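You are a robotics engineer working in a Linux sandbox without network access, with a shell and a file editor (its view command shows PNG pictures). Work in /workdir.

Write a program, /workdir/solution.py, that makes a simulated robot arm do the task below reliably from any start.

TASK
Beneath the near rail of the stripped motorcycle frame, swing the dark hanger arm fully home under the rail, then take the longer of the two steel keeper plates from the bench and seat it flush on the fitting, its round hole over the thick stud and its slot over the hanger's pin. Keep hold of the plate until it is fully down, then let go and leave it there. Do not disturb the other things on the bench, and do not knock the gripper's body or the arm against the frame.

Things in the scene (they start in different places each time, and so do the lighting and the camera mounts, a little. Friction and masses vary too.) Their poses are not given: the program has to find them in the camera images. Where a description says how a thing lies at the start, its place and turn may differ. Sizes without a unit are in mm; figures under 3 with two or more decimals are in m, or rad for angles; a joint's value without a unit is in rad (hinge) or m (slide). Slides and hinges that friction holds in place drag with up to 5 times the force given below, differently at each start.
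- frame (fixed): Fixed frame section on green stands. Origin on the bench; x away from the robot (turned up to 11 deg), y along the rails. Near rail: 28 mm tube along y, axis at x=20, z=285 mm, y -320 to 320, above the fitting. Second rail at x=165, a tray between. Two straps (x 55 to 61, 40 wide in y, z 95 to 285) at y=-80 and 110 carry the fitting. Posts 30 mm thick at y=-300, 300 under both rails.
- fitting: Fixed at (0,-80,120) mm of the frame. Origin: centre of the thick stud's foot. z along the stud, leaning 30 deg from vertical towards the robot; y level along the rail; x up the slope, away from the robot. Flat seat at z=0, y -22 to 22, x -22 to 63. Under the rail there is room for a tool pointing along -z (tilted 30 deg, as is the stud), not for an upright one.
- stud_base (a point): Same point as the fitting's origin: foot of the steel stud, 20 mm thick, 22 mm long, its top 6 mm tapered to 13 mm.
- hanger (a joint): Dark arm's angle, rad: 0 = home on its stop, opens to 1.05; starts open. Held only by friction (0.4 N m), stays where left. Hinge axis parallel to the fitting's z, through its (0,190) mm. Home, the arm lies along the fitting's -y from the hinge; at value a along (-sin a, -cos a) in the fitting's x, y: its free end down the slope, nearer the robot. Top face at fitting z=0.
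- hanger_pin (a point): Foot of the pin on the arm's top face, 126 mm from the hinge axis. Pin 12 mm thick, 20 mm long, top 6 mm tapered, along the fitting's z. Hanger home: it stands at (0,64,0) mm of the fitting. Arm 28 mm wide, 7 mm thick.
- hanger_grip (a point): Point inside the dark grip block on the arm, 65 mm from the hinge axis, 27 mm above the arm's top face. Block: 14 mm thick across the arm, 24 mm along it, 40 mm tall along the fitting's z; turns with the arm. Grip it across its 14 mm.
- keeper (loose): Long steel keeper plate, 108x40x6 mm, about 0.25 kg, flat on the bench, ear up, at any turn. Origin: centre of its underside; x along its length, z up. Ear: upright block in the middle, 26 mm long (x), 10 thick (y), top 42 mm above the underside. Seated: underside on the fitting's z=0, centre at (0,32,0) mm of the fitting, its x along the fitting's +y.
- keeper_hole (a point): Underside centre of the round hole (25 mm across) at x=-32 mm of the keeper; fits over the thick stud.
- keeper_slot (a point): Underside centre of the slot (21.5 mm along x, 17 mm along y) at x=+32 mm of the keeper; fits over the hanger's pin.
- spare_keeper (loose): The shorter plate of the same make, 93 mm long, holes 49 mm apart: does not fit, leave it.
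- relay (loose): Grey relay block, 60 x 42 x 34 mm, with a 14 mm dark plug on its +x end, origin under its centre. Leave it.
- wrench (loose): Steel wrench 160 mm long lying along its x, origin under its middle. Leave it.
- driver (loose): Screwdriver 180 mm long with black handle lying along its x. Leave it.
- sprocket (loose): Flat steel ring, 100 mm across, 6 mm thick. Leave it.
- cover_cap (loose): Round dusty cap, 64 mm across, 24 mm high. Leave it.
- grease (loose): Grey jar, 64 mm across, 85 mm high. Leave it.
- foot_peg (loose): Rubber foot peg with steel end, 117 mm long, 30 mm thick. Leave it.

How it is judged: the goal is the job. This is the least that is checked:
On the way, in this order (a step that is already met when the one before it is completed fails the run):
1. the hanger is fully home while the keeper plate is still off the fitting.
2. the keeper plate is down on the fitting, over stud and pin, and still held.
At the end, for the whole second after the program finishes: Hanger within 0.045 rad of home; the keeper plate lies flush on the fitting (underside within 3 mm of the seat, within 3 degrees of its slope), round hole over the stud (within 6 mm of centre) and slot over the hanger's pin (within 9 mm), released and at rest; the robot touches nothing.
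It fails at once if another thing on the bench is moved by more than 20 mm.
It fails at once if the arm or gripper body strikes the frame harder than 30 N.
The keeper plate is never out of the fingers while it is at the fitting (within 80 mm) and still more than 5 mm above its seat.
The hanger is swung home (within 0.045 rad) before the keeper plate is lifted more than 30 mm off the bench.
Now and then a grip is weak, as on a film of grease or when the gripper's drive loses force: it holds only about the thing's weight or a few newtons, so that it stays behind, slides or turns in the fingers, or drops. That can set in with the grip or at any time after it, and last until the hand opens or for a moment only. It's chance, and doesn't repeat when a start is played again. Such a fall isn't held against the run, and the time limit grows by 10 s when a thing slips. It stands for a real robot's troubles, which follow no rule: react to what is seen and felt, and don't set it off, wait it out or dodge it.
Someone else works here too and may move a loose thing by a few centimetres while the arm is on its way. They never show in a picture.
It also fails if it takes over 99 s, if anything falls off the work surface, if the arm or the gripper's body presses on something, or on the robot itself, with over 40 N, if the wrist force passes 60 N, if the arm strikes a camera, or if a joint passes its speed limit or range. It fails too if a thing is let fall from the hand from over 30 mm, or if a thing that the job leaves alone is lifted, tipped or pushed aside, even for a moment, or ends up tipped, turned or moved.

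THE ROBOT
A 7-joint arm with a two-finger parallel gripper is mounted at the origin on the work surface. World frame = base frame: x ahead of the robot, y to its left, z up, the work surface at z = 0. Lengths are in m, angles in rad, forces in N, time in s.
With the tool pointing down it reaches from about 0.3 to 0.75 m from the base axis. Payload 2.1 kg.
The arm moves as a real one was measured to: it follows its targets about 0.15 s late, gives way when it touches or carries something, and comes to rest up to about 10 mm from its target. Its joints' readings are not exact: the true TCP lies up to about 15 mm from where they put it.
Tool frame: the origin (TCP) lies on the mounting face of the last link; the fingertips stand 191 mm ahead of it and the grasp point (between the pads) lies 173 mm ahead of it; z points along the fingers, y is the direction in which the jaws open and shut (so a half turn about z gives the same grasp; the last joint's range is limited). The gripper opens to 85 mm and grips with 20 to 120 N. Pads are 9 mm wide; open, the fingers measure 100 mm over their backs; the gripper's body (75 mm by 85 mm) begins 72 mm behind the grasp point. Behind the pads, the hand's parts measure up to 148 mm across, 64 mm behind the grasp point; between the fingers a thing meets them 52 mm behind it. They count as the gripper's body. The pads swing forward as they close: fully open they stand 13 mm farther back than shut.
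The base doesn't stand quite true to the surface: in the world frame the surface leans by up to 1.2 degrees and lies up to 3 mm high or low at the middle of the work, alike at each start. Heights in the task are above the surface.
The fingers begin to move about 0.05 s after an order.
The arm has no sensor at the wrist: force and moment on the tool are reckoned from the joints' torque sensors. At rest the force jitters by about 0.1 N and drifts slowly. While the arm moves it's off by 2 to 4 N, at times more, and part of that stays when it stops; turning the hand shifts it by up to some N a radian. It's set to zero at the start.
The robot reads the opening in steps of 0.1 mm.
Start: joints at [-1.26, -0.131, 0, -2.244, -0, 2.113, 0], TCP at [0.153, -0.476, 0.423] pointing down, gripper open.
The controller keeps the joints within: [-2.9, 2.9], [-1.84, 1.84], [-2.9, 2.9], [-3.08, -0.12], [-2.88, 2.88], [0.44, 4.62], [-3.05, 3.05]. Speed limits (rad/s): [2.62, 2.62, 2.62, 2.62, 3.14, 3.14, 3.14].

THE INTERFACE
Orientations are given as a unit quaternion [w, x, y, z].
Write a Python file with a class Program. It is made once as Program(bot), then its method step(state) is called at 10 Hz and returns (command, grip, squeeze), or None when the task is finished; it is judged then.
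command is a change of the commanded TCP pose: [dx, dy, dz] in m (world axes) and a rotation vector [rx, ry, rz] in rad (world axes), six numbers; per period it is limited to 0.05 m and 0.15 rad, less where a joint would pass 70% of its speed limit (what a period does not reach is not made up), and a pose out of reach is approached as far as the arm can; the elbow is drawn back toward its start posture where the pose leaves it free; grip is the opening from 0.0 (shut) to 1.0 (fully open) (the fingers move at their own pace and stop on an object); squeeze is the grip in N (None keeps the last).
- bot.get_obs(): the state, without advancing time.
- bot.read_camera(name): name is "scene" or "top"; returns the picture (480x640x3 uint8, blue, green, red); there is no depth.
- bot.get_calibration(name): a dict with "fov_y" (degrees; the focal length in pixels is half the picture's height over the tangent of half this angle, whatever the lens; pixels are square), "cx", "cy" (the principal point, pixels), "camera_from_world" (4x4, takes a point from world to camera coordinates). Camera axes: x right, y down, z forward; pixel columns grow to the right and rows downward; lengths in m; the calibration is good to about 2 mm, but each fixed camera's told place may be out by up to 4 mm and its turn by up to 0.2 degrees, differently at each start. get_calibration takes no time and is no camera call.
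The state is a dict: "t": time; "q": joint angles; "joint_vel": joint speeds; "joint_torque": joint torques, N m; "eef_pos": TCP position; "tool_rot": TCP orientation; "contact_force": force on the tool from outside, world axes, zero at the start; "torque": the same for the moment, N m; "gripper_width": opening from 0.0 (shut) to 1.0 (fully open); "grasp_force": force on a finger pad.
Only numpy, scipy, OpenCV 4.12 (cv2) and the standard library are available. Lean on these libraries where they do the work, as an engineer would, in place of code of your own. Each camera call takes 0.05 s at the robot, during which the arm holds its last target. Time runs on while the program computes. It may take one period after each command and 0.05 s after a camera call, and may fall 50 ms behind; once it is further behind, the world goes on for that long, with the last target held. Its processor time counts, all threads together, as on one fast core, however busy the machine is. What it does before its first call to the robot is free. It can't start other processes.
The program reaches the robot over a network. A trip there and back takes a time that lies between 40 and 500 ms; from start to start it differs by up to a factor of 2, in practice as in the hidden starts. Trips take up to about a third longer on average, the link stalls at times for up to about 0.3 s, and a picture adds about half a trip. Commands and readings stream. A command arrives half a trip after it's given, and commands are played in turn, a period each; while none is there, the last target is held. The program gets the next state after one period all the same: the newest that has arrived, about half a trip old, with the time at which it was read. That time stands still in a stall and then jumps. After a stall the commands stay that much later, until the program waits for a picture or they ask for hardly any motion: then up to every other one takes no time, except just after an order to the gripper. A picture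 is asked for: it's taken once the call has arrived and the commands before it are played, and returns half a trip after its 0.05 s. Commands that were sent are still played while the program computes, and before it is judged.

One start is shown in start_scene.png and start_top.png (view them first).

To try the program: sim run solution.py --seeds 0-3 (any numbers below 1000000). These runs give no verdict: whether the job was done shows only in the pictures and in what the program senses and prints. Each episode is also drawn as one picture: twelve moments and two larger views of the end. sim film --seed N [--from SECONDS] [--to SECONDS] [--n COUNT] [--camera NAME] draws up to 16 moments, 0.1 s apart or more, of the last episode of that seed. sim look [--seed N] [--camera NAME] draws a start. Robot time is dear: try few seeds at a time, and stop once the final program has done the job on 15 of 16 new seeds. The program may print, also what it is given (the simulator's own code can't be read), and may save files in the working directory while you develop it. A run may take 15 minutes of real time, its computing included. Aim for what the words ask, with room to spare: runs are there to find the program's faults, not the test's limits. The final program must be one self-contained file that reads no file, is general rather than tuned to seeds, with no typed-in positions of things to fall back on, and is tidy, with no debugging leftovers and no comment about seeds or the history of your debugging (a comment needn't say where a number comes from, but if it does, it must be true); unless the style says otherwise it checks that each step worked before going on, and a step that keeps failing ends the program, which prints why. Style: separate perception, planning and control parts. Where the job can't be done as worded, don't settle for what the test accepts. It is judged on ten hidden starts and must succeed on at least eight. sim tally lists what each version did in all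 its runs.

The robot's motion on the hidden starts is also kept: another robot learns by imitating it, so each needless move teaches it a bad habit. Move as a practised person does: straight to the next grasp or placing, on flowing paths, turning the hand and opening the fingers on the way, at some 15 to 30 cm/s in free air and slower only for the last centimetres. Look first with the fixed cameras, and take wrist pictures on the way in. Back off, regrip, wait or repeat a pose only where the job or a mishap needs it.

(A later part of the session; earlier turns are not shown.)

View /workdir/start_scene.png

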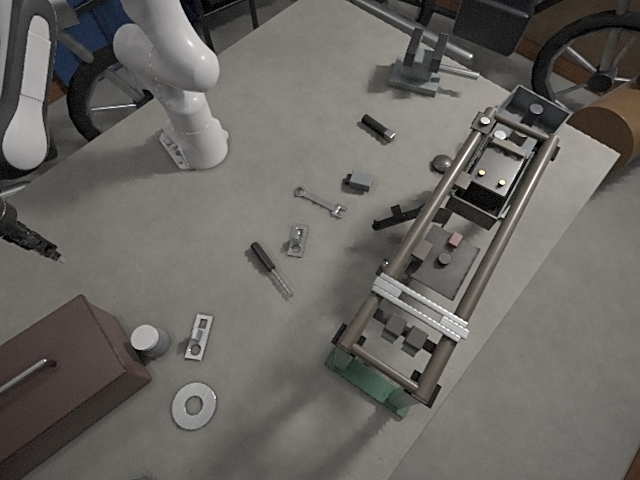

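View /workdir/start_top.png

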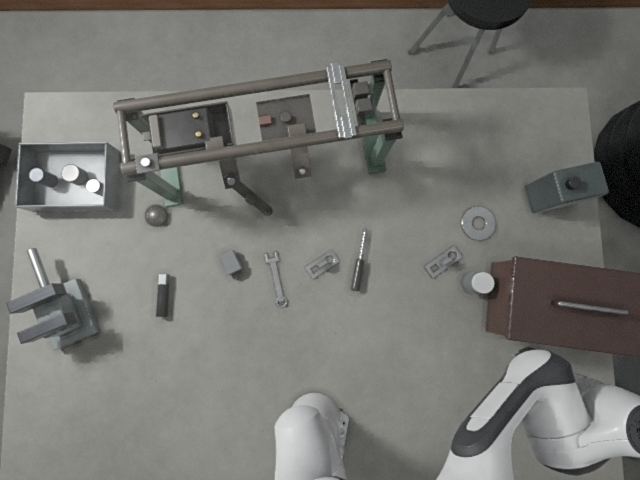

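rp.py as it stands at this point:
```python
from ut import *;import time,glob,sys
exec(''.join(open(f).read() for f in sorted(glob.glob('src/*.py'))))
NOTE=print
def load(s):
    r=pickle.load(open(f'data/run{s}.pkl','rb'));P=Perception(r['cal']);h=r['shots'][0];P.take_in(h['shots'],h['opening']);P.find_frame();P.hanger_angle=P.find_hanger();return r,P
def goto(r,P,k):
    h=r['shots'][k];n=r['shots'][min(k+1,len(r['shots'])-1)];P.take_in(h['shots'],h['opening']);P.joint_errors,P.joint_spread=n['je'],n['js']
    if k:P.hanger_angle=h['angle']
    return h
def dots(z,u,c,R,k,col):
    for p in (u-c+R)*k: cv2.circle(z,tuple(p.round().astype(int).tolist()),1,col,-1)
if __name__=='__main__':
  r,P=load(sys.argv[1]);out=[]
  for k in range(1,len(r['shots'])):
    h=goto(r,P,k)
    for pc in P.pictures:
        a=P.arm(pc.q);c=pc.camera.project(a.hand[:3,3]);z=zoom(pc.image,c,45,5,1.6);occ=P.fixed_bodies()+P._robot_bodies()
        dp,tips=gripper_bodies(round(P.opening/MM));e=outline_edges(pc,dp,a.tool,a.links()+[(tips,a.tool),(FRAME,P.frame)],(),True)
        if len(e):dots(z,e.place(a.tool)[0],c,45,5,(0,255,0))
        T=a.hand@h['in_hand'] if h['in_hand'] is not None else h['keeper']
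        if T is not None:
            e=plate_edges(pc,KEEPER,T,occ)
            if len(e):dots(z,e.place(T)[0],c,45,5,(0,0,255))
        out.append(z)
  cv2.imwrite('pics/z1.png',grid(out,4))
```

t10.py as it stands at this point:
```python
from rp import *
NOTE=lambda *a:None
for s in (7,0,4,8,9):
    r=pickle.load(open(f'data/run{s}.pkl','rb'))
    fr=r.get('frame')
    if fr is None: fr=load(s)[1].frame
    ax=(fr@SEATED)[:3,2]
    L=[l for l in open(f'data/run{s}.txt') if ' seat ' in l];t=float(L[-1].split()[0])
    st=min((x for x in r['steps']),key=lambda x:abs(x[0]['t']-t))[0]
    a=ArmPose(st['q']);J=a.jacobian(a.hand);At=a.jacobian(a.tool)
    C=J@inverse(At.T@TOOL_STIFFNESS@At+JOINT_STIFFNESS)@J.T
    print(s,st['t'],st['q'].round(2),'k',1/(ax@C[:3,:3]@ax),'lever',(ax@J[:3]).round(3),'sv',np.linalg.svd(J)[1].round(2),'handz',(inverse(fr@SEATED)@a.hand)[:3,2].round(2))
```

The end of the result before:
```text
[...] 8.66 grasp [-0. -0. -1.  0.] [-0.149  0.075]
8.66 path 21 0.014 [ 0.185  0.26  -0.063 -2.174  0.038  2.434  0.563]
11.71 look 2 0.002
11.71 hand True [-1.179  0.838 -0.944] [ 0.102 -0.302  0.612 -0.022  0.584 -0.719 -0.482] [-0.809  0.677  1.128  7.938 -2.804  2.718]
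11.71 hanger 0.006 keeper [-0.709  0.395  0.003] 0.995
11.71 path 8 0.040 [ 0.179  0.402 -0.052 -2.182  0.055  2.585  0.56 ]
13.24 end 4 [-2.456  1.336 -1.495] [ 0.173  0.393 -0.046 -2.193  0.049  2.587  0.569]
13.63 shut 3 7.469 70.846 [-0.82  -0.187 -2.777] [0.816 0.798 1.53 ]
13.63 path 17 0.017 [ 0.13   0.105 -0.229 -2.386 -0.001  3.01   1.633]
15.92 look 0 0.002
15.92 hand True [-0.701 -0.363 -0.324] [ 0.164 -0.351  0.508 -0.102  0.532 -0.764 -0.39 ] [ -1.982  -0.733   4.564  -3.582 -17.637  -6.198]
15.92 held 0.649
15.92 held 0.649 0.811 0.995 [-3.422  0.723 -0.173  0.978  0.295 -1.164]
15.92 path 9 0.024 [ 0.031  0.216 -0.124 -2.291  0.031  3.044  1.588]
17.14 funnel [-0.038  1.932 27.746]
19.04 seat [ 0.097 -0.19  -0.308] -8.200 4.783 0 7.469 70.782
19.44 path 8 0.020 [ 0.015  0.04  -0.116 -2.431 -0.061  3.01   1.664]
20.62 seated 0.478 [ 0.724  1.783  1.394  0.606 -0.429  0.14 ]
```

```bash
cd /workdir && grep -E " seat |funnel" data/run7.txt; grep -E " seat " data/run20.txt | tail -12; grep -E " seat " data/run21.txt | tail -12
```

```text
19.64 funnel [-1.543  0.449 30.923]
19.64 seat [-1.543  0.449 30.923] 26.000 0.000 0 7.469 68.312
19.74 seat [-1.184  0.099 29.517] 22.800 -0.303 0 7.469 68.315
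19.84 seat [-1.009 -0.11  28.118] 19.600 -0.731 0 7.469 68.316
19.94 seat [-0.438 -0.242 26.105] 16.400 0.132 0 7.469 68.319
20.04 seat [ 0.325  0.155 23.007] 13.200 0.100 0 7.469 68.321
20.14 seat [ 0.976  0.864 19.408] 10.000 0.422 0 7.469 68.323
20.24 seat [ 1.491  1.602 15.768] 8.700 -1.118 0 7.469 68.322
20.33 seat [ 1.72   2.071 12.614] 7.400 -0.915 0 7.469 68.320
20.44 seat [ 1.5    1.9   10.013] 6.100 0.350 0 7.469 68.318
20.54 seat [1.013 1.357 8.602] 4.800 1.024 0 7.469 68.314
20.63 seat [0.64  1.066 7.557] 3.500 0.239 0 7.469 68.310
20.74 seat [0.455 1.041 6.312] 2.200 1.226 0 7.469 68.308
20.84 seat [0.528 1.137 5.073] 0.900 0.340 0 7.469 68.307
20.94 seat [0.586 1.192 3.787] -0.400 -0.023 0 7.469 68.307
21.04 seat [0.651 1.249 2.465] -1.700 0.314 0 7.469 68.307
21.14 seat [0.714 1.316 1.125] -3.000 0.882 0 7.469 68.307
21.24 seat [ 0.776  1.392 -0.219] -4.300 0.620 0 7.469 68.307
21.34 seat [ 0.84   1.468 -1.559] -5.600 0.224 0 7.469 68.307
21.44 seat [ 0.906  1.541 -2.893] -6.900 0.666 0 7.469 68.306
21.54 seat [ 0.976  1.612 -4.221] -8.200 -0.050 0 7.469 68.306
21.63 seat [ 1.017  1.648 -5.424] -9.500 1.497 0 7.469 68.585
21.74 seat [ 0.657  1.171 -6.161] -10.800 44.400 0 7.469 73.601
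21.83 seat [ 0.639  1.09  -6.21 ] -12.100 53.279 0 7.469 74.668
17.98 seat [ 2.252  0.318 11.093] 7.400 -0.899 0 7.580 67.753
18.07 seat [ 2.131 -0.049  8.214] 6.100 -0.528 0 7.580 67.750
18.17 seat [ 2.135 -0.245  6.421] 4.800 0.042 0 7.580 67.751
18.27 seat [ 2.    -0.439  5.157] 3.500 0.014 0 7.580 67.751
18.36 seat [ 1.972 -0.53   4.408] 2.200 -0.237 0 7.580 67.751
18.48 seat [ 1.972 -0.493  3.248] 0.900 0.014 0 7.580 67.751
18.57 seat [ 1.999 -0.424  2.16 ] -0.400 0.027 0 7.580 67.751
18.67 seat [ 1.991 -0.363  0.853] -1.700 1.318 0 7.580 67.751
18.77 seat [ 1.908 -0.341 -0.588] -3.000 0.968 0 7.580 67.785
18.87 seat [ 1.622 -0.733 -0.898] -4.300 2.431 0 7.580 67.660
18.97 seat [ 1.624 -0.747 -0.922] -5.600 3.914 0 7.580 67.819
19.07 seat [ 1.624 -0.776 -0.953] -6.900 5.435 0 7.580 67.903
17.94 seat [ 0.061  0.527 10.315] 6.100 -1.969 0 7.469 70.294
18.04 seat [0.039 0.407 8.449] 4.800 -1.454 0 7.469 70.295
18.14 seat [0.053 0.232 7.336] 3.500 -0.950 0 7.469 70.296
18.23 seat [0.075 0.148 6.519] 2.200 -0.260 0 7.469 70.291
18.34 seat [0.086 0.194 5.412] 0.900 -0.662 0 7.469 70.285
18.44 seat [0.087 0.298 4.172] -0.400 -0.590 0 7.469 70.282
18.54 seat [0.078 0.365 2.82 ] -1.700 -1.749 0 7.469 70.280
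18.64 seat [0.076 0.375 1.46 ] -3.000 -0.573 0 7.469 70.279
18.74 seat [0.075 0.352 0.137] -4.300 -1.197 0 7.469 70.277
18.84 seat [ 0.091 -0.091 -0.261] -5.600 2.360 0 7.469 70.696
18.94 seat [ 0.093 -0.204 -0.283] -6.900 3.707 0 7.469 70.674
19.04 seat [ 0.097 -0.19  -0.308] -8.200 4.783 0 7.469 70.782
```

```bash
cd /workdir && cat > t10.py <<'E'
from rp import *
NOTE=lambda *a:None
r,P=load(7);fr=P.frame;pl=Planner(P,np.array(r['steps'][0][0]['q']))
q=np.array([0.828,-0.383,-1.277,-2.702,-0.371,3.007,-1.848]);a=ArmPose(q);ax=(fr@SEATED)[:3,2]
arms=pl._joints_along(q,[shifted(a.hand,-ax*d*MM) for d in range(0,34,2)],[.13]*17)
R=(fr@SEATED)[:3,:3]
for a in arms[::4]:
    J=a.jacobian(a.hand);At=a.jacobian(a.tool)
    C=J@inverse(At.T@TOOL_STIFFNESS@At+JOINT_STIFFNESS)@J.T
    K=inverse(C);print(a.q.round(2),'k',1/(ax@C[:3,:3]@ax),'K',R.T@K[:3,:3]@ax,np.linalg.svd(J)[1].round(3))
    W=np.r_[apply(a.wrist,WRIST_POINTS),apply(a.hand,BODY_POINTS)]
    print('  self',FOREARM.distance(apply(inverse(a.forearm),apply(a.hand,BODY_POINTS))).min(), 'frame', pl._clearance(W), [j[:3,3].round(3) for j in a.joints[3:]])
E
python3 t10.py
```

View /workdir/pics/film_40_7.png

```text
[ 0.82 -0.38 -1.26 -2.7  -0.34  3.01 -1.87] k 2240.7271742657854 K [1967.159  1284.2062 6672.02  ] [2.018 1.657 1.087 0.293 0.23  0.076]
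  self 0.009678211 frame 0.023407146 [array([-0.006, -0.121,  0.636]), array([ 0.284, -0.143,  0.372]), array([ 0.284, -0.143,  0.372]), array([ 0.359, -0.16 ,  0.413])]
[ 0.86 -0.33 -1.27 -2.7  -0.19  3.04 -1.98] k 2466.596540167783 K [2593.0203 1523.0428 8963.9114] [2.025 1.644 1.097 0.292 0.242 0.066]
  self 0.012715515 frame 0.020794418 [array([ 0.007, -0.113,  0.639]), array([ 0.289, -0.133,  0.367]), array([ 0.289, -0.133,  0.367]), array([ 0.363, -0.159,  0.406])]
[ 0.93 -0.3  -1.31 -2.7  -0.05  3.06 -2.08] k 2823.909978748943 K [ 3213.8975  1772.1238 11886.3451] [2.031 1.621 1.121 0.292 0.248 0.058]
  self 0.012190722 frame 0.018333912 [array([ 0.02 , -0.107,  0.641]), array([ 0.295, -0.124,  0.362]), array([ 0.295, -0.124,  0.362]), array([ 0.367, -0.159,  0.399])]
[ 1.02 -0.28 -1.37 -2.69  0.05  3.09 -2.16] k 3365.3726134067615 K [ 3690.9697  2056.3065 15060.8113] [2.035 1.597 1.148 0.294 0.248 0.052]
  self 0.014567615 frame 0.018398777 [array([ 0.031, -0.104,  0.641]), array([ 0.302, -0.117,  0.357]), array([ 0.302, -0.117,  0.357]), array([ 0.371, -0.158,  0.393])]
[ 1.12 -0.27 -1.46 -2.68  0.13  3.1  -2.22] k 4047.848623407866 K [ 3821.3309  2373.6172 17592.0836] [2.038 1.584 1.162 0.297 0.246 0.049]
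  self 0.01332403 frame 0.018470988 [array([ 0.042, -0.102,  0.64 ]), array([ 0.308, -0.112,  0.352]), array([ 0.308, -0.112,  0.352]), array([ 0.375, -0.158,  0.386])]
```

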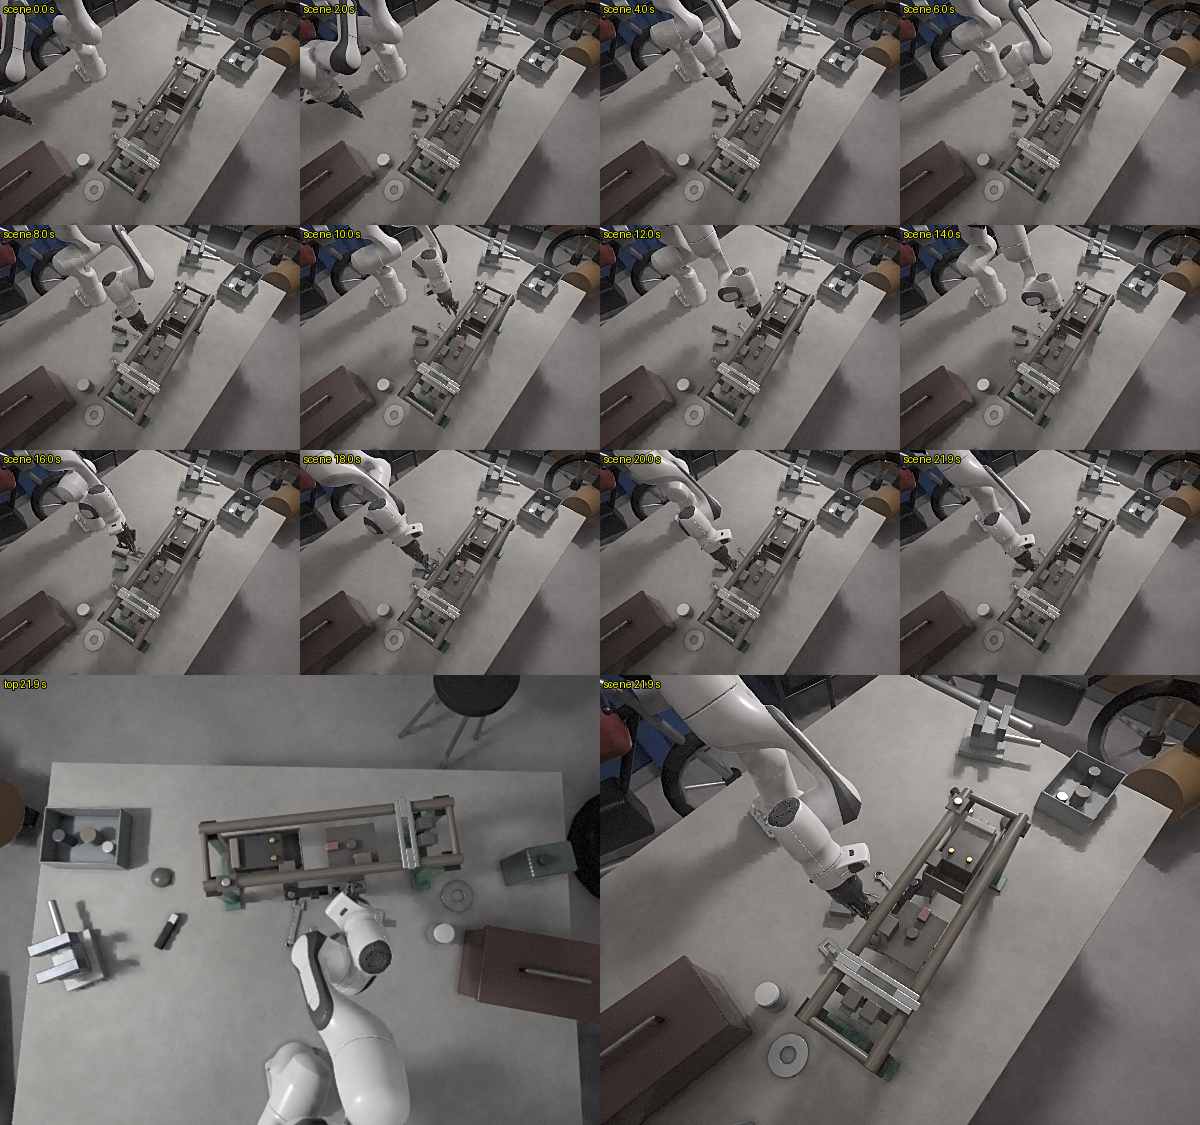

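```bash
cd /workdir && cat tplan.py tplan2.py; nproc
```

```text
from ut import *;import time,glob,sys
exec(''.join(open(f).read() for f in sorted(glob.glob('src/*.py'))))
import os
if not os.path.exists('data/worlds.pkl'):
  W={}
  for i in [*range(12),*range(100,140)]:
    d=L(i);P=Perception({c:d[c+'_cal'] for c in('top','scene')});P.take_in({c:(d[c][0],d['obs']['q']) for c in('top','scene')},.036)
    if P.find_frame(): P.hanger_angle=P.find_hanger();P.find_keeper();k=P.keeper;P.pictures=[];W[i]=(P,k)
  pickle.dump(W,open('data/worlds.pkl','wb'))
W=pickle.load(open('data/worlds.pkl','rb'));q0=L(0)['obs']['q']
for i,(P,k) in W.items():
    if k is None: print(i,'none');continue
    pl=Planner(P,q0);o=[];t0=time.process_time()
    p,h=pl.hanger_approach(q0,ArmPose(q0).hand,0);o=[[len(p.poses)]];t1=time.process_time()
    q=pl._joints_along(p.q,[(hanger_pose(P.frame,a)@h) for a in np.linspace(P.hanger_angle,0,20)],[.1]*20)[-1].q;P.hanger_angle=0;st=(hanger_pose(P.frame,0)@h);t2=time.process_time()
    g,r=pl.pick(q,st,k,.04);t3=time.process_time()
    if g is None: print(i,'NO GRASP',(inverse(P.frame)@k)[:2,[0,3]].ravel());continue
    v=pl.viewpoint(r.q,g,k);c=pl.carry(r.q,g,pinched(k,g))
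    print(i,[a[0] for a in o],round(p.clearance,3),q.round(1),'k',(inverse(P.frame)@k)[:2,3].round(2),'lean',(np.arcsin((inverse(k)@g)[:2,2])/DEG).round(),len(r.poses),round(r.clearance,3),'view',(v-g)[:3,3].round(2),len(c.poses),round(c.clearance,3),c.q.round(1),'cpu',round(t1-t0,2),round(t3-t2,2))
from rp import *
W=[w for w,k in pickle.load(open('data/worlds.pkl','rb')).values()];q0=L(0)['obs']['q'];rng=np.random.default_rng(int(sys.argv[1]));n=0;tot=0;bad=0
while n<45:
    P=W[0];P.frame=planar(rng.uniform(.52,.69),rng.uniform(-.15,.16),rng.uniform(-11,11)*DEG);P.bench=np.eye(4);P.hanger_angle=rng.uniform(.45,1)
    k=planar(rng.uniform(.38,.56),rng.uniform(-.37,.37),rng.uniform(-np.pi,np.pi));kf=(inverse(P.frame)@k)[:2,3]
    if FRAME.distance(apply(inverse(P.frame)@k,KEEPER_POINTS)).min()<.01 or np.hypot(*k[:2,3])>.62:continue
    tot+=1
    if kf[0]<-.09:continue
    n+=1;pl=Planner(P,q0);p,h=pl.hanger_approach(q0,ArmPose(q0).hand,0)
    if not p:print('no hanger');continue
    q=pl._joints_along(p.q,[(hanger_pose(P.frame,a)@h) for a in np.linspace(P.hanger_angle,0,20)],[.1]*20)[-1].q;P.hanger_angle=0;st=(hanger_pose(P.frame,0)@h);t=time.process_time()
    head=f"{kf.round(3)} {np.degrees(np.arctan2(*(inverse(P.frame)@k)[[1,0],0]))%180:.0f}"
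    g,r=pl.pick(q,st,k,.04)
    if not r:print(head,'NO GRASP',len(list(pl.keeper_grasps(k))));continue
    v=pl.to_viewpoint(q,st,.04,g,r.q,k);t1=time.process_time()
    if not v:print(head,'NO VIEW');continue
    g,r=pl.pick(v.q,v.poses[-1],k,0);t2=time.process_time()
    if not r:print(head,'NO GRASP 2');continue
    ih=pinched(k,g);c=pl.carry(r.q,g,ih);s=pl.lining_up(c.q,c.poses[-1],ih);s2=s and pl.path(s.q,s.poses[-1],[([pl.over_seat(ih,0)],.03)])
    print(head,'lean',(np.arcsin((inverse(k)@g)[:2,2])/DEG).round(),[x and (len(x.poses),int(x.clearance*1e3)) for x in(v,r,c,s,s2)],'cpu',round(t1-t,2),round(t2-t1,2))
print(n,tot)
4
```

```bash
cd /workdir && cat > tp3.py <<'E'
from rp import *
from multiprocessing import Pool
NOTE=lambda *a:None
W=pickle.load(open('data/worlds.pkl','rb'));q0=L(0)['obs']['q']
def K(q,ax):
    a=ArmPose(q);J=a.jacobian(a.hand);At=a.jacobian(a.tool);C=J@inverse(At.T@TOOL_STIFFNESS@At+JOINT_STIFFNESS)@J.T
    return round(1e-3/(ax@C[:3,:3]@ax),1),round(1e-3*np.linalg.norm(inverse(C)[:3,:3]@ax),1)
def one(i):
    if i in W: P,k=W[i]
    else:
        rng=np.random.default_rng(i);P=pickle.loads(pickle.dumps(W[0][0]))
        while 1:
            P.frame=planar(rng.uniform(.51,.58),rng.uniform(-.15,.16),rng.uniform(-11,11)*DEG);P.bench=np.eye(4);P.hanger_angle=rng.uniform(.45,1)
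            k=planar(rng.uniform(.36,.56),rng.uniform(-.37,.37),rng.uniform(-np.pi,np.pi))
            if FRAME.distance(apply(inverse(P.frame)@k,KEEPER_POINTS)).min()>.01 and np.hypot(*k[:2,3])<.62 and (inverse(P.frame)@k)[0,3]<0:break
    if k is None: return f'{i} none'
    head=f"{i} {P.frame[:2,3].round(2)} {(inverse(P.frame)@k)[:2,3].round(2)}"
    pl=Planner(P,q0);p,h=pl.hanger_approach(q0,ArmPose(q0).hand,0)
    if not p:return head+' NO HANGER'
    q=pl._joints_along(p.q,[(hanger_pose(P.frame,a)@h) for a in np.linspace(P.hanger_angle,0,20)],[.15]*20)[-1].q;P.hanger_angle=0;st=(hanger_pose(P.frame,0)@h);t=time.process_time()
    kh=K(q,st[:3,1]);g,r=pl.pick(q,st,k,.04)
    if not r:return head+' NO GRASP'
    v=pl.to_viewpoint(q,st,.04,g,r.q,k);t1=time.process_time()
    if not v:return head+' NO VIEW'
    g,r=pl.pick(v.q,v.poses[-1],k,0);t2=time.process_time()
    if not r:return head+' NO GRASP2'
    ih=pinched(k,g);qg=pl._joints_along(r.q,[g]*3,[.3]*3)[-1].q;c=pl.carry(qg,g,ih)
    if not c:return head+' NO CARRY'
    s=pl.lining_up(c.q,c.poses[-1],ih)
    if not s:return head+' NO LINE'
    qs=pl._joints_along(s.q,[pl.over_seat(ih,z*MM) for z in range(26,-1,-2)],[.13]*14)[-1].q
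    return f"{head} lean {(np.arcsin((inverse(k)@g)[:2,2])/DEG).round()} {[(len(x.poses),int(x.clearance*1e3)) for x in(p,v,r,c,s)]} {qs.round(1)} K {kh[0]} {K(qg,UP)[0]} {'%.1f %.1f'%K(qs,(P.frame@SEATED)[:3,2])} cpu {t1-t:.1f} {t2-t1:.1f}"
if __name__=='__main__':
    for l in Pool(4).map(one,eval(sys.argv[1])):print(l)
E
OMP_NUM_THREADS=1 python3 tp3.py "list(W)+list(range(1000,1030))"
```

```text
0 [ 0.58 -0.05] [-0.08  0.18] lean [-0. -0.] [(27, 40), (23, 16), (10, 32), (43, 24), (9, 21)] [-0.3  0.   0.1 -2.6 -0.1  3.2  1.6] K 0.5 0.9 1.1 4.9 cpu 0.1 0.1
1 [0.65 0.02] [-0.13  0.34] lean [ 0. -0.] [(29, 40), (22, 18), (8, 40), (27, 20), (9, 21)] [-0.1  0.2  0.1 -2.3  0.7  3.  -2.4] K 0.5 0.9 1.1 1.5 cpu 0.1 0.1
2 [0.67 0.03] [-0.15 -0.3 ] lean [ 0. -0.] [(31, 40), (26, 18), (8, 40), (26, 23), (9, 21)] [ 0.   0.2 -0.1 -2.3 -0.4  3.1 -1.1] K 0.6 0.9 1.1 1.3 cpu 0.1 0.1
3 [0.59 0.05] [-0.2  -0.37] lean [ 0. -0.] [(29, 35), (23, 18), (8, 40), (20, 27), (9, 21)] [-0.1  0.1  0.1 -2.6  0.3  3.2 -1.9] K 0.5 1.0 1.1 2.4 cpu 0.1 0.0
4 [ 0.62 -0.03] [-0.21  0.08] lean [ 0. -0.] [(29, 40), (18, 18), (8, 40), (15, 17), (9, 21)] [-0.1  0.1 -0.  -2.5 -0.   3.1 -1.5] K 0.5 1.0 1.1 1.2 cpu 0.1 0.0
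5 [0.65 0.15] [-0.09 -0.17] lean [-0. -0.] [(34, 35), (37, 16), (12, 40), (38, 15), (9, 21)] [ 0.2  0.2 -0.1 -2.3 -0.6  3.  -0.7] K 0.6 0.9 1.1 1.4 cpu 0.1 0.1
6 [0.6  0.06] [-0.14 -0.16] lean [ 0. -0.] [(30, 40), (16, 17), (8, 40), (13, 26), (9, 21)] [-0.   0.1 -0.  -2.5 -0.4  3.2 -1.2] K 0.5 1.0 1.1 3.6 cpu 0.1 0.0
7 [ 0.52 -0.09] [-0.01  0.18] lean [-0. 20.] [(23, 40), (13, 18), (20, 25), (38, 12), (14, 23)] [ 1.  -0.2 -1.3 -2.7  0.3  3.1 -2.3] K 0.5 0.8 3.4 23.0 cpu 0.2 0.1
8 [0.55 0.1 ] [-0.07 -0.14] lean [ 0. -0.] [(30, 40), (38, 16), (12, 30), (39, 26), (9, 21)] [ 0.4  0.  -0.3 -2.7  0.2  3.2 -1.8] K 0.5 1.0 1.2 46.4 cpu 0.2 0.1
9 [0.61 0.1 ] [-0.06 -0.34] lean [15. -0.] [(32, 40), (30, 18), (12, 12), (18, 12), (9, 19)] [ 0.   0.1  0.2 -2.4  1.1  3.1  0.7] K 0.6 0.9 1.1 2.8 cpu 0.1 0.0
10 [ 0.54 -0.12] [-0.17  0.42] lean [-0. -0.] [(24, 40), (22, 15), (8, 40), (24, 20), (17, 21)] [ 0.2  0.  -0.4 -2.5  1.   3.   0.4] K 0.5 1.0 1.3 6.1 cpu 0.1 0.1
11 [ 0.65 -0.05] [-0.14  0.24] lean [-0. -0.] [(29, 36), (20, 18), (8, 40), (18, 13), (9, 21)] [-0.1  0.2 -0.1 -2.4  0.   3.1 -1.6] K 0.5 0.9 1.1 1.3 cpu 0.1 0.0
100 [0.59 0.07] [-0.12 -0.07] lean [-0. -0.] [(31, 40), (13, 15), (12, 26), (12, 24), (11, 21)] [-0.1  0.1  0.  -2.5 -0.9  3.1 -0.5] K 0.6 1.0 1.1 4.4 cpu 0.1 0.0
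101 none
102 [0.64 0.14] [-0.18 -0.37] lean [-0. -0.] [(34, 40), (23, 18), (10, 40), (26, 27), (9, 21)] [ 0.2  0.2 -0.1 -2.3 -0.7  3.   2.4] K 0.6 1.0 1.1 1.7 cpu 0.1 0.1
103 [ 0.57 -0.1 ] [-0.1   0.48] lean [ 0. -0.] [(24, 40), (27, 18), (10, 40), (27, 19), (27, 21)] [ 0.3  0.1 -0.6 -2.4  1.1  2.9 -2.9] K 0.5 0.9 1.2 3.3 cpu 0.2 0.1
104 [ 0.64 -0.  ] [-0.27 -0.29] lean [ 0. -0.] [(30, 40), (22, 17), (8, 40), (19, 27), (9, 21)] [-0.1  0.2 -0.  -2.4 -0.3  3.1 -1.3] K 0.5 1.1 1.1 1.4 cpu 0.1 0.0
105 [0.59 0.17] [-0.16  0.16] lean [ 0. -0.] [(34, 40), (15, 14), (8, 40), (16, 12), (9, 21)] [ 0.3  0.1 -0.1 -2.5 -0.8  3.1 -0.6] K 0.6 0.9 1.1 2.5 cpu 0.1 0.1
106 [ 0.66 -0.05] [-0.21 -0.24] lean [ 0. -0.] [(28, 40), (26, 17), (10, 40), (26, 26), (9, 21)] [-0.3  0.2  0.2 -2.3  0.4  3.1 -2.1] K 0.5 0.9 1.1 1.2 cpu 0.1 0.1
107 [0.59 0.1 ] [-0.21 -0.39] lean [-0. -0.] [(31, 40), (24, 18), (8, 40), (29, 27), (10, 21)] [-0.1  0.1  0.1 -2.6 -0.   3.2  1.6] K 0.5 1.0 1.1 4.0 cpu 0.1 0.1
108 none
109 [ 0.67 -0.03] [-0.15 -0.33] lean [ 0. -0.] [(30, 40), (21, 18), (10, 40), (18, 25), (9, 21)] [-0.2  0.3  0.1 -2.3 -0.   3.1 -1.6] K 0.5 0.9 1.1 1.2 cpu 0.1 0.0
110 [0.68 0.01] [-0.17 -0.19] lean [ 0. -0.] [(31, 40), (17, 18), (10, 40), (27, 26), (9, 21)] [-0.1  0.3  0.  -2.3  0.2  3.1  1.3] K 0.5 0.9 1.1 1.2 cpu 0.1 0.1
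111 [ 0.59 -0.1 ] [-0.2  -0.19] lean [-0. -0.] [(26, 38), (20, 18), (8, 40), (15, 26), (9, 21)] [-0.3  0.1  0.1 -2.5  0.7  3.1 -2.3] K 0.5 1.0 1.1 2.6 cpu 0.1 0.0
112 [0.63 0.1 ] [-0.12 -0.1 ] lean [-0. -0.] [(33, 35), (26, 16), (12, 23), (27, 23), (9, 21)] [ 0.1  0.1 -0.1 -2.4 -0.8  3.  -0.5] K 0.6 1.0 1.1 1.9 cpu 0.1 0.1
113 [0.62 0.01] [-0.07  0.13] lean [-15.  -0.] [(29, 40), (17, 18), (10, 33), (23, 20), (9, 19)] [ 0.   0.1 -0.1 -2.4 -1.1  2.9  2.6] K 0.5 0.8 1.1 1.7 cpu 0.2 0.2
114 [ 0.58 -0.07] [-0.13  0.17] lean [ 0. -0.] [(25, 40), (17, 18), (10, 40), (17, 13), (11, 21)] [-0.1  0.1 -0.1 -2.5  1.   3.   0.4] K 0.5 1.0 1.1 3.1 cpu 0.1 0.1
115 none
116 [ 0.66 -0.01] [-0.18  0.21] lean [-0. -0.] [(28, 40), (15, 18), (8, 40), (37, 21), (9, 21)] [-0.1  0.3  0.1 -2.2  0.6  3.  -2.4] K 0.5 1.0 1.0 1.3 cpu 0.1 0.1
117 [ 0.56 -0.14] [-0.12  0.16] lean [-0. -0.] [(23, 40), (13, 18), (10, 34), (34, 16), (24, 21)] [ 0.2  0.1 -0.4 -2.4  1.   3.  -2.8] K 0.5 1.0 1.2 4.1 cpu 0.1 0.1
118 [0.62 0.03] [-0.02 -0.42] lean [15. -0.] [(30, 40), (24, 15), (8, 15), (21, 12), (9, 19)] [-0.2  0.1  0.2 -2.4  1.1  2.9 -2.6] K 0.6 0.8 1.1 1.7 cpu 0.7 0.4
119 [0.64 0.14] [-0.05 -0.51] lean [ 0. -0.] [(34, 39), (27, 17), (10, 40), (24, 27), (9, 21)] [ 0.1  0.2  0.  -2.3 -0.8  3.  -0.5] K 0.6 0.9 1.1 1.8 cpu 0.3 0.1
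120 [ 0.62 -0.01] [-0.21  0.28] lean [-0. -0.] [(28, 40), (17, 18), (8, 40), (33, 15), (9, 21)] [-0.1  0.2  0.1 -2.4  0.7  3.1  0.8] K 0.5 1.0 1.1 2.1 cpu 0.1 0.1
121 [ 0.62 -0.04] [-0.12  0.19] lean [-0. -0.] [(28, 40), (14, 14), (8, 32), (26, 18), (9, 21)] [-0.2  0.2  0.1 -2.4  0.7  3.1  0.8] K 0.5 0.9 1.1 2.1 cpu 0.1 0.1
122 [ 0.68 -0.02] [-0.16  0.02] lean [ 0. -0.] [(30, 40), (20, 18), (8, 40), (15, 19), (9, 21)] [-0.1  0.3 -0.  -2.3  0.   3.1 -1.6] K 0.5 0.9 1.1 1.2 cpu 0.1 0.0
123 [0.61 0.01] [-0.23  0.32] lean [-0. -0.] [(29, 37), (19, 17), (8, 40), (21, 17), (9, 21)] [ 0.   0.1 -0.1 -2.5 -0.1  3.2 -1.5] K 0.5 0.9 1.1 1.8 cpu 0.1 0.1
124 [ 0.64 -0.05] [-0.18 -0.09] lean [-0. -0.] [(27, 40), (23, 18), (10, 40), (24, 27), (9, 21)] [-0.3  0.2  0.2 -2.3  0.6  3.  -2.4] K 0.5 1.0 1.1 1.2 cpu 0.1 0.1
125 none
126 [ 0.69 -0.01] [-0.17  0.28] lean [ 0. -0.] [(29, 40), (18, 18), (8, 40), (26, 13), (9, 21)] [-0.3  0.3  0.2 -2.2  0.5  3.  -2.3] K 0.5 0.9 1.0 1.1 cpu 0.1 0.1
127 [ 0.56 -0.08] [-0.11  0.21] lean [ 0. -0.] [(24, 40), (15, 18), (10, 40), (31, 14), (20, 21)] [ 0.6  0.1 -0.8 -2.5  1.1  2.9 -2.9] K 0.5 1.0 1.5 5.3 cpu 0.1 0.1
128 [0.67 0.03] [-0.17  0.02] lean [-0. -0.] [(31, 35), (16, 18), (8, 40), (17, 19), (9, 21)] [-0.   0.3 -0.  -2.3 -0.   3.1 -1.5] K 0.5 1.0 1.1 1.2 cpu 0.1 0.0
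129 none
130 [ 0.67 -0.16] [-0.34 -0.2 ] lean [ 0. -0.] [(26, 40), (22, 18), (10, 40), (18, 26), (9, 21)] [-0.5  0.3  0.2 -2.2  0.4  3.  -2.1] K 0.5 1.0 1.0 1.2 cpu 0.1 0.0
131 none
132 [0.65 0.01] [-0.15 -0.  ] lean [ 0. -0.] [(30, 40), (14, 18), (8, 40), (29, 20), (9, 21)] [ 0.   0.2 -0.1 -2.4 -0.2  3.1  1.9] K 0.5 1.0 1.1 1.2 cpu 0.1 0.1
134 [ 0.63 -0.01] [-0.2  -0.34] lean [ 0. -0.] [(29, 39), (23, 18), (10, 40), (26, 27), (9, 21)] [-0.2  0.2  0.2 -2.4  0.6  3.1  0.9] K 0.5 0.9 1.1 1.4 cpu 0.1 0.1
135 [0.68 0.01] [-0.12 -0.21] lean [-0. -0.] [(31, 40), (18, 18), (11, 30), (23, 23), (9, 21)] [ 0.1  0.3 -0.1 -2.3 -0.2  3.1  1.9] K 0.5 0.9 1.1 1.2 cpu 0.1 0.1
136 none
137 [0.65 0.01] [-0.18  0.08] lean [-0. -0.] [(30, 35), (17, 18), (8, 40), (20, 14), (9, 21)] [-0.1  0.2  0.1 -2.3  0.4  3.1 -2. ] K 0.5 1.0 1.1 1.2 cpu 0.1 0.0
138 [ 0.64 -0.06] [-0.12  0.28] lean [-0. -0.] [(27, 40), (19, 18), (8, 37), (19, 20), (9, 21)] [-0.2  0.2  0.1 -2.3  0.8  2.9  0.5] K 0.5 1.0 1.0 1.3 cpu 0.1 0.1
139 [0.56 0.14] [-0.04 -0.51] lean [ 0. -0.] [(32, 39), (29, 18), (8, 30), (29, 20), (16, 21)] [-0.4  0.   0.5 -2.6 -1.   3.1 -0.5] K 0.6 0.9 1.3 11.8 cpu 0.3 0.2
1000 [0.55 0.04] [-0.08 -0.27] lean [ 0. -0.] [(29, 37), (29, 18), (11, 13), (29, 13), (9, 21)] [ 0.1 -0.  -0.1 -2.7  0.1  3.2 -1.6] K 0.5 0.9 1.2 11.4 cpu 0.1 0.0
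1001 [ 0.55 -0.15] [-0.17 -0.1 ] lean [-0. -0.] [(24, 40), (16, 18), (8, 40), (14, 26), (12, 21)] [-0.1  0.1 -0.1 -2.5  0.9  3.1 -2.6] K 0.5 1.0 1.1 4.6 cpu 0.1 0.0
1002 [ 0.54 -0.04] [-0.1   0.09] lean [-15.  -0.] [(26, 40), (17, 16), (11, 16), (29, 16), (18, 19)] [-1.6 -0.2  1.4 -2.7 -0.2  3.3  1.7] K 0.5 1.0 3.0 39.0 cpu 0.1 0.1
1003 [0.55 0.15] [-0.16  0.02] lean [ 0. -0.] [(32, 38), (18, 15), (8, 40), (13, 19), (10, 21)] [-0.1  0.   0.2 -2.6 -0.8  3.1 -0.8] K 0.6 1.1 1.2 12.2 cpu 0.1 0.0
1004 [ 0.51 -0.11] [-0.08  0.35] lean [-0. -0.] [(23, 40), (19, 18), (32, 14), (37, 14), (14, 21)] [ 0.6 -0.1 -0.9 -2.8  0.1  3.2 -1.9] K 0.5 0.9 2.0 48.6 cpu 0.5 0.1
1005 [0.54 0.07] [-0.15  0.04] lean [-0. -0.] [(30, 40), (18, 18), (10, 40), (19, 14), (11, 21)] [-0.3 -0.   0.2 -2.7 -0.8  3.2 -0.8] K 0.6 1.1 1.2 19.8 cpu 0.1 0.1
1006 [0.53 0.04] [-0.   -0.16] lean [15. 29.] [(29, 38), (25, 17), (14, 22), (26, 15), (12, 22)] [ 1.1 -0.3 -1.2 -2.8  0.3  3.1 -2. ] K 0.5 1.2 2.2 14.4 cpu 0.5 0.3
1007 [0.51 0.1 ] [-0.03  0.19] lean [15. -0.] [(30, 37), (21, 17), (11, 21), (27, 18), (13, 19)] [ 1.3 -0.3 -1.3 -2.8  0.2  3.2 -1.9] K 0.5 0.8 2.5 13.6 cpu 0.2 0.2
1008 [ 0.51 -0.07] [-0.11  0.  ] lean [ 0. -0.] [(24, 40), (13, 18), (11, 15), (13, 15), (12, 21)] [ 0.6 -0.1 -0.7 -2.8  0.6  3.2 -2.3] K 0.5 1.1 1.7 60.0 cpu 0.1 0.0
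1009 [ 0.51 -0.05] [-0.01  0.13] lean [50. 24.] [(26, 39), (41, 17), (11, 11), (19, 11), (9, 18)] [ 1.1 -0.8 -1.7 -2.5  0.4  2.5  0.6] K 0.5 0.7 1.1 2.4 cpu 0.3 0.2
1010 [0.56 0.11] [-0.2  -0.34] lean [-0. -0.] [(31, 35), (23, 18), (10, 40), (19, 27), (11, 21)] [-0.2  0.   0.3 -2.6 -0.4  3.2  2. ] K 0.5 1.0 1.2 33.1 cpu 0.1 0.1
1011 [0.53 0.02] [-0.14 -0.12] lean [ 0. -0.] [(28, 35), (22, 18), (11, 40), (22, 15), (9, 21)] [-0.4 -0.1  0.3 -2.8 -0.4  3.2 -1.1] K 0.5 1.1 1.3 48.3 cpu 0.1 0.1
1012 [0.53 0.09] [-0.08  0.02] lean [15. -0.] [(31, 38), (15, 15), (14, 24), (16, 20), (17, 19)] [ 1.3 -0.3 -1.2 -2.8  0.3  3.2 -1.8] K 0.6 0.9 2.3 25.5 cpu 0.1 0.1
1013 [ 0.57 -0.13] [-0.07 -0.06] lean [15. -0.] [(23, 40), (18, 18), (11, 30), (21, 21), (9, 19)] [-0.5  0.1  0.1 -2.3  1.   2.6  0.2] K 0.5 0.9 1.1 1.2 cpu 0.1 0.1
1014 [0.54 0.03] [-0.11 -0.21] lean [-0. -0.] [(27, 40), (28, 18), (10, 40), (14, 23), (10, 21)] [ 0.2 -0.  -0.1 -2.6  1.   3.1  0.5] K 0.5 1.0 1.2 8.4 cpu 0.1 0.0
1015 [0.54 0.04] [-0.19 -0.29] lean [-0. -0.] [(28, 35), (26, 18), (8, 40), (26, 26), (9, 21)] [ 0.5 -0.1 -0.5 -2.7  0.4  3.2 -2. ] K 0.5 1.0 1.4 79.3 cpu 0.1 0.1
1016 [ 0.53 -0.01] [-0.08 -0.  ] lean [-15.  -0.] [(27, 40), (20, 18), (11, 35), (18, 23), (14, 19)] [-0.8 -0.1  0.6 -2.6 -1.3  3.  -0.4] K 0.5 0.9 1.3 6.8 cpu 0.1 0.1
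1017 [0.57 0.1 ] [-0.23 -0.13] lean [ 0. -0.] [(31, 40), (17, 18), (8, 40), (16, 26), (12, 21)] [ 0.3  0.1 -0.1 -2.5  0.6  3.1 -2.2] K 0.5 1.1 1.1 7.7 cpu 0.1 0.0
1018 [ 0.55 -0.01] [-0.07  0.15] lean [15. -0.] [(27, 40), (30, 14), (10, 16), (36, 16), (13, 19)] [ 1.4 -0.4 -1.6 -2.6  0.3  2.9 -2.4] K 0.5 0.9 4.3 7.3 cpu 0.1 0.1
1019 [ 0.53 -0.03] [-0.12  0.18] lean [-0. -0.] [(26, 40), (15, 15), (10, 33), (32, 19), (11, 21)] [ 0.4 -0.1 -0.4 -2.7  0.8  3.2  0.8] K 0.5 1.0 1.4 39.5 cpu 0.1 0.1
1020 [ 0.55 -0.06] [-0.17 -0.01] lean [-0. -0.] [(26, 40), (18, 18), (8, 40), (18, 23), (9, 21)] [ 0.2 -0.  -0.3 -2.7  0.3  3.2 -1.9] K 0.5 1.1 1.2 55.8 cpu 0.1 0.0
1021 [ 0.54 -0.12] [-0.05  0.48] lean [ 0. -0.] [(22, 40), (27, 18), (10, 40), (26, 15), (17, 21)] [ 1.4 -0.2 -1.7 -2.5  0.5  3.  -2.7] K 0.5 0.9 3.2 20.7 cpu 0.2 0.1
1022 [0.51 0.13] [-0.05  0.05] lean [-28. -26.] [(31, 39), (11, 16), (8, 14), (13, 12), (9, 18)] [ 0.3 -0.1  0.  -2.5 -1.1  2.4 -0.1] K 0.6 0.7 1.1 1.5 cpu 0.4 0.1
1023 [0.53 0.07] [-0.16 -0.19] lean [-0. -0.] [(29, 40), (19, 18), (10, 40), (32, 21), (10, 21)] [ 0.3 -0.1 -0.1 -2.7  0.6  3.2  1. ] K 0.5 1.1 1.2 28.8 cpu 0.1 0.1
1024 [0.57 0.06] [-0.15  0.28] lean [-0. -0.] [(30, 40), (20, 18), (10, 40), (21, 20), (10, 21)] [-0.   0.  -0.  -2.6 -0.8  3.1 -0.7] K 0.6 0.9 1.2 7.0 cpu 0.1 0.1
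1025 [0.57 0.04] [-0.16  0.04] lean [-0. -0.] [(30, 38), (14, 18), (8, 40), (13, 15), (10, 21)] [-0.2  0.   0.1 -2.6 -0.8  3.1 -0.7] K 0.6 1.0 1.2 9.9 cpu 0.1 0.0
1026 [0.52 0.03] [-0.04 -0.05] lean [28. -0.] [(28, 34), (20, 17), (21, 27), (35, 19), (9, 18)] [-0.4  0.3 -0.1 -2.4 -1.8  3.8 -0.1] K 0.5 1.2 0.9 1.4 cpu 0.1 0.1
1027 [ 0.52 -0.14] [-0.    0.15] lean [-28.  -0.] [(22, 40), (19, 18), (33, 12), (17, 12), (10, 18)] [-0.5  0.   0.1 -2.5 -1.9  3.  -0.2] K 0.5 0.8 0.9 2.4 cpu 0.6 0.2
1028 [ 0.57 -0.03] [-0.04  0.01] lean [-28.  -0.] [(26, 40), (17, 18), (19, 25), (24, 17), (9, 18)] [ 0.2  0.3  0.  -2.2  1.8  3.8 -0.1] K 0.5 0.7 0.8 1.4 cpu 0.2 0.1
1029 [0.57 0.11] [-0.11 -0.13] lean [ 0. -0.] [(32, 37), (16, 18), (12, 25), (16, 19), (11, 21)] [-0.1  0.   0.1 -2.5 -1.   3.  -0.4] K 0.6 1.0 1.2 4.2 cpu 0.1 0.0
```

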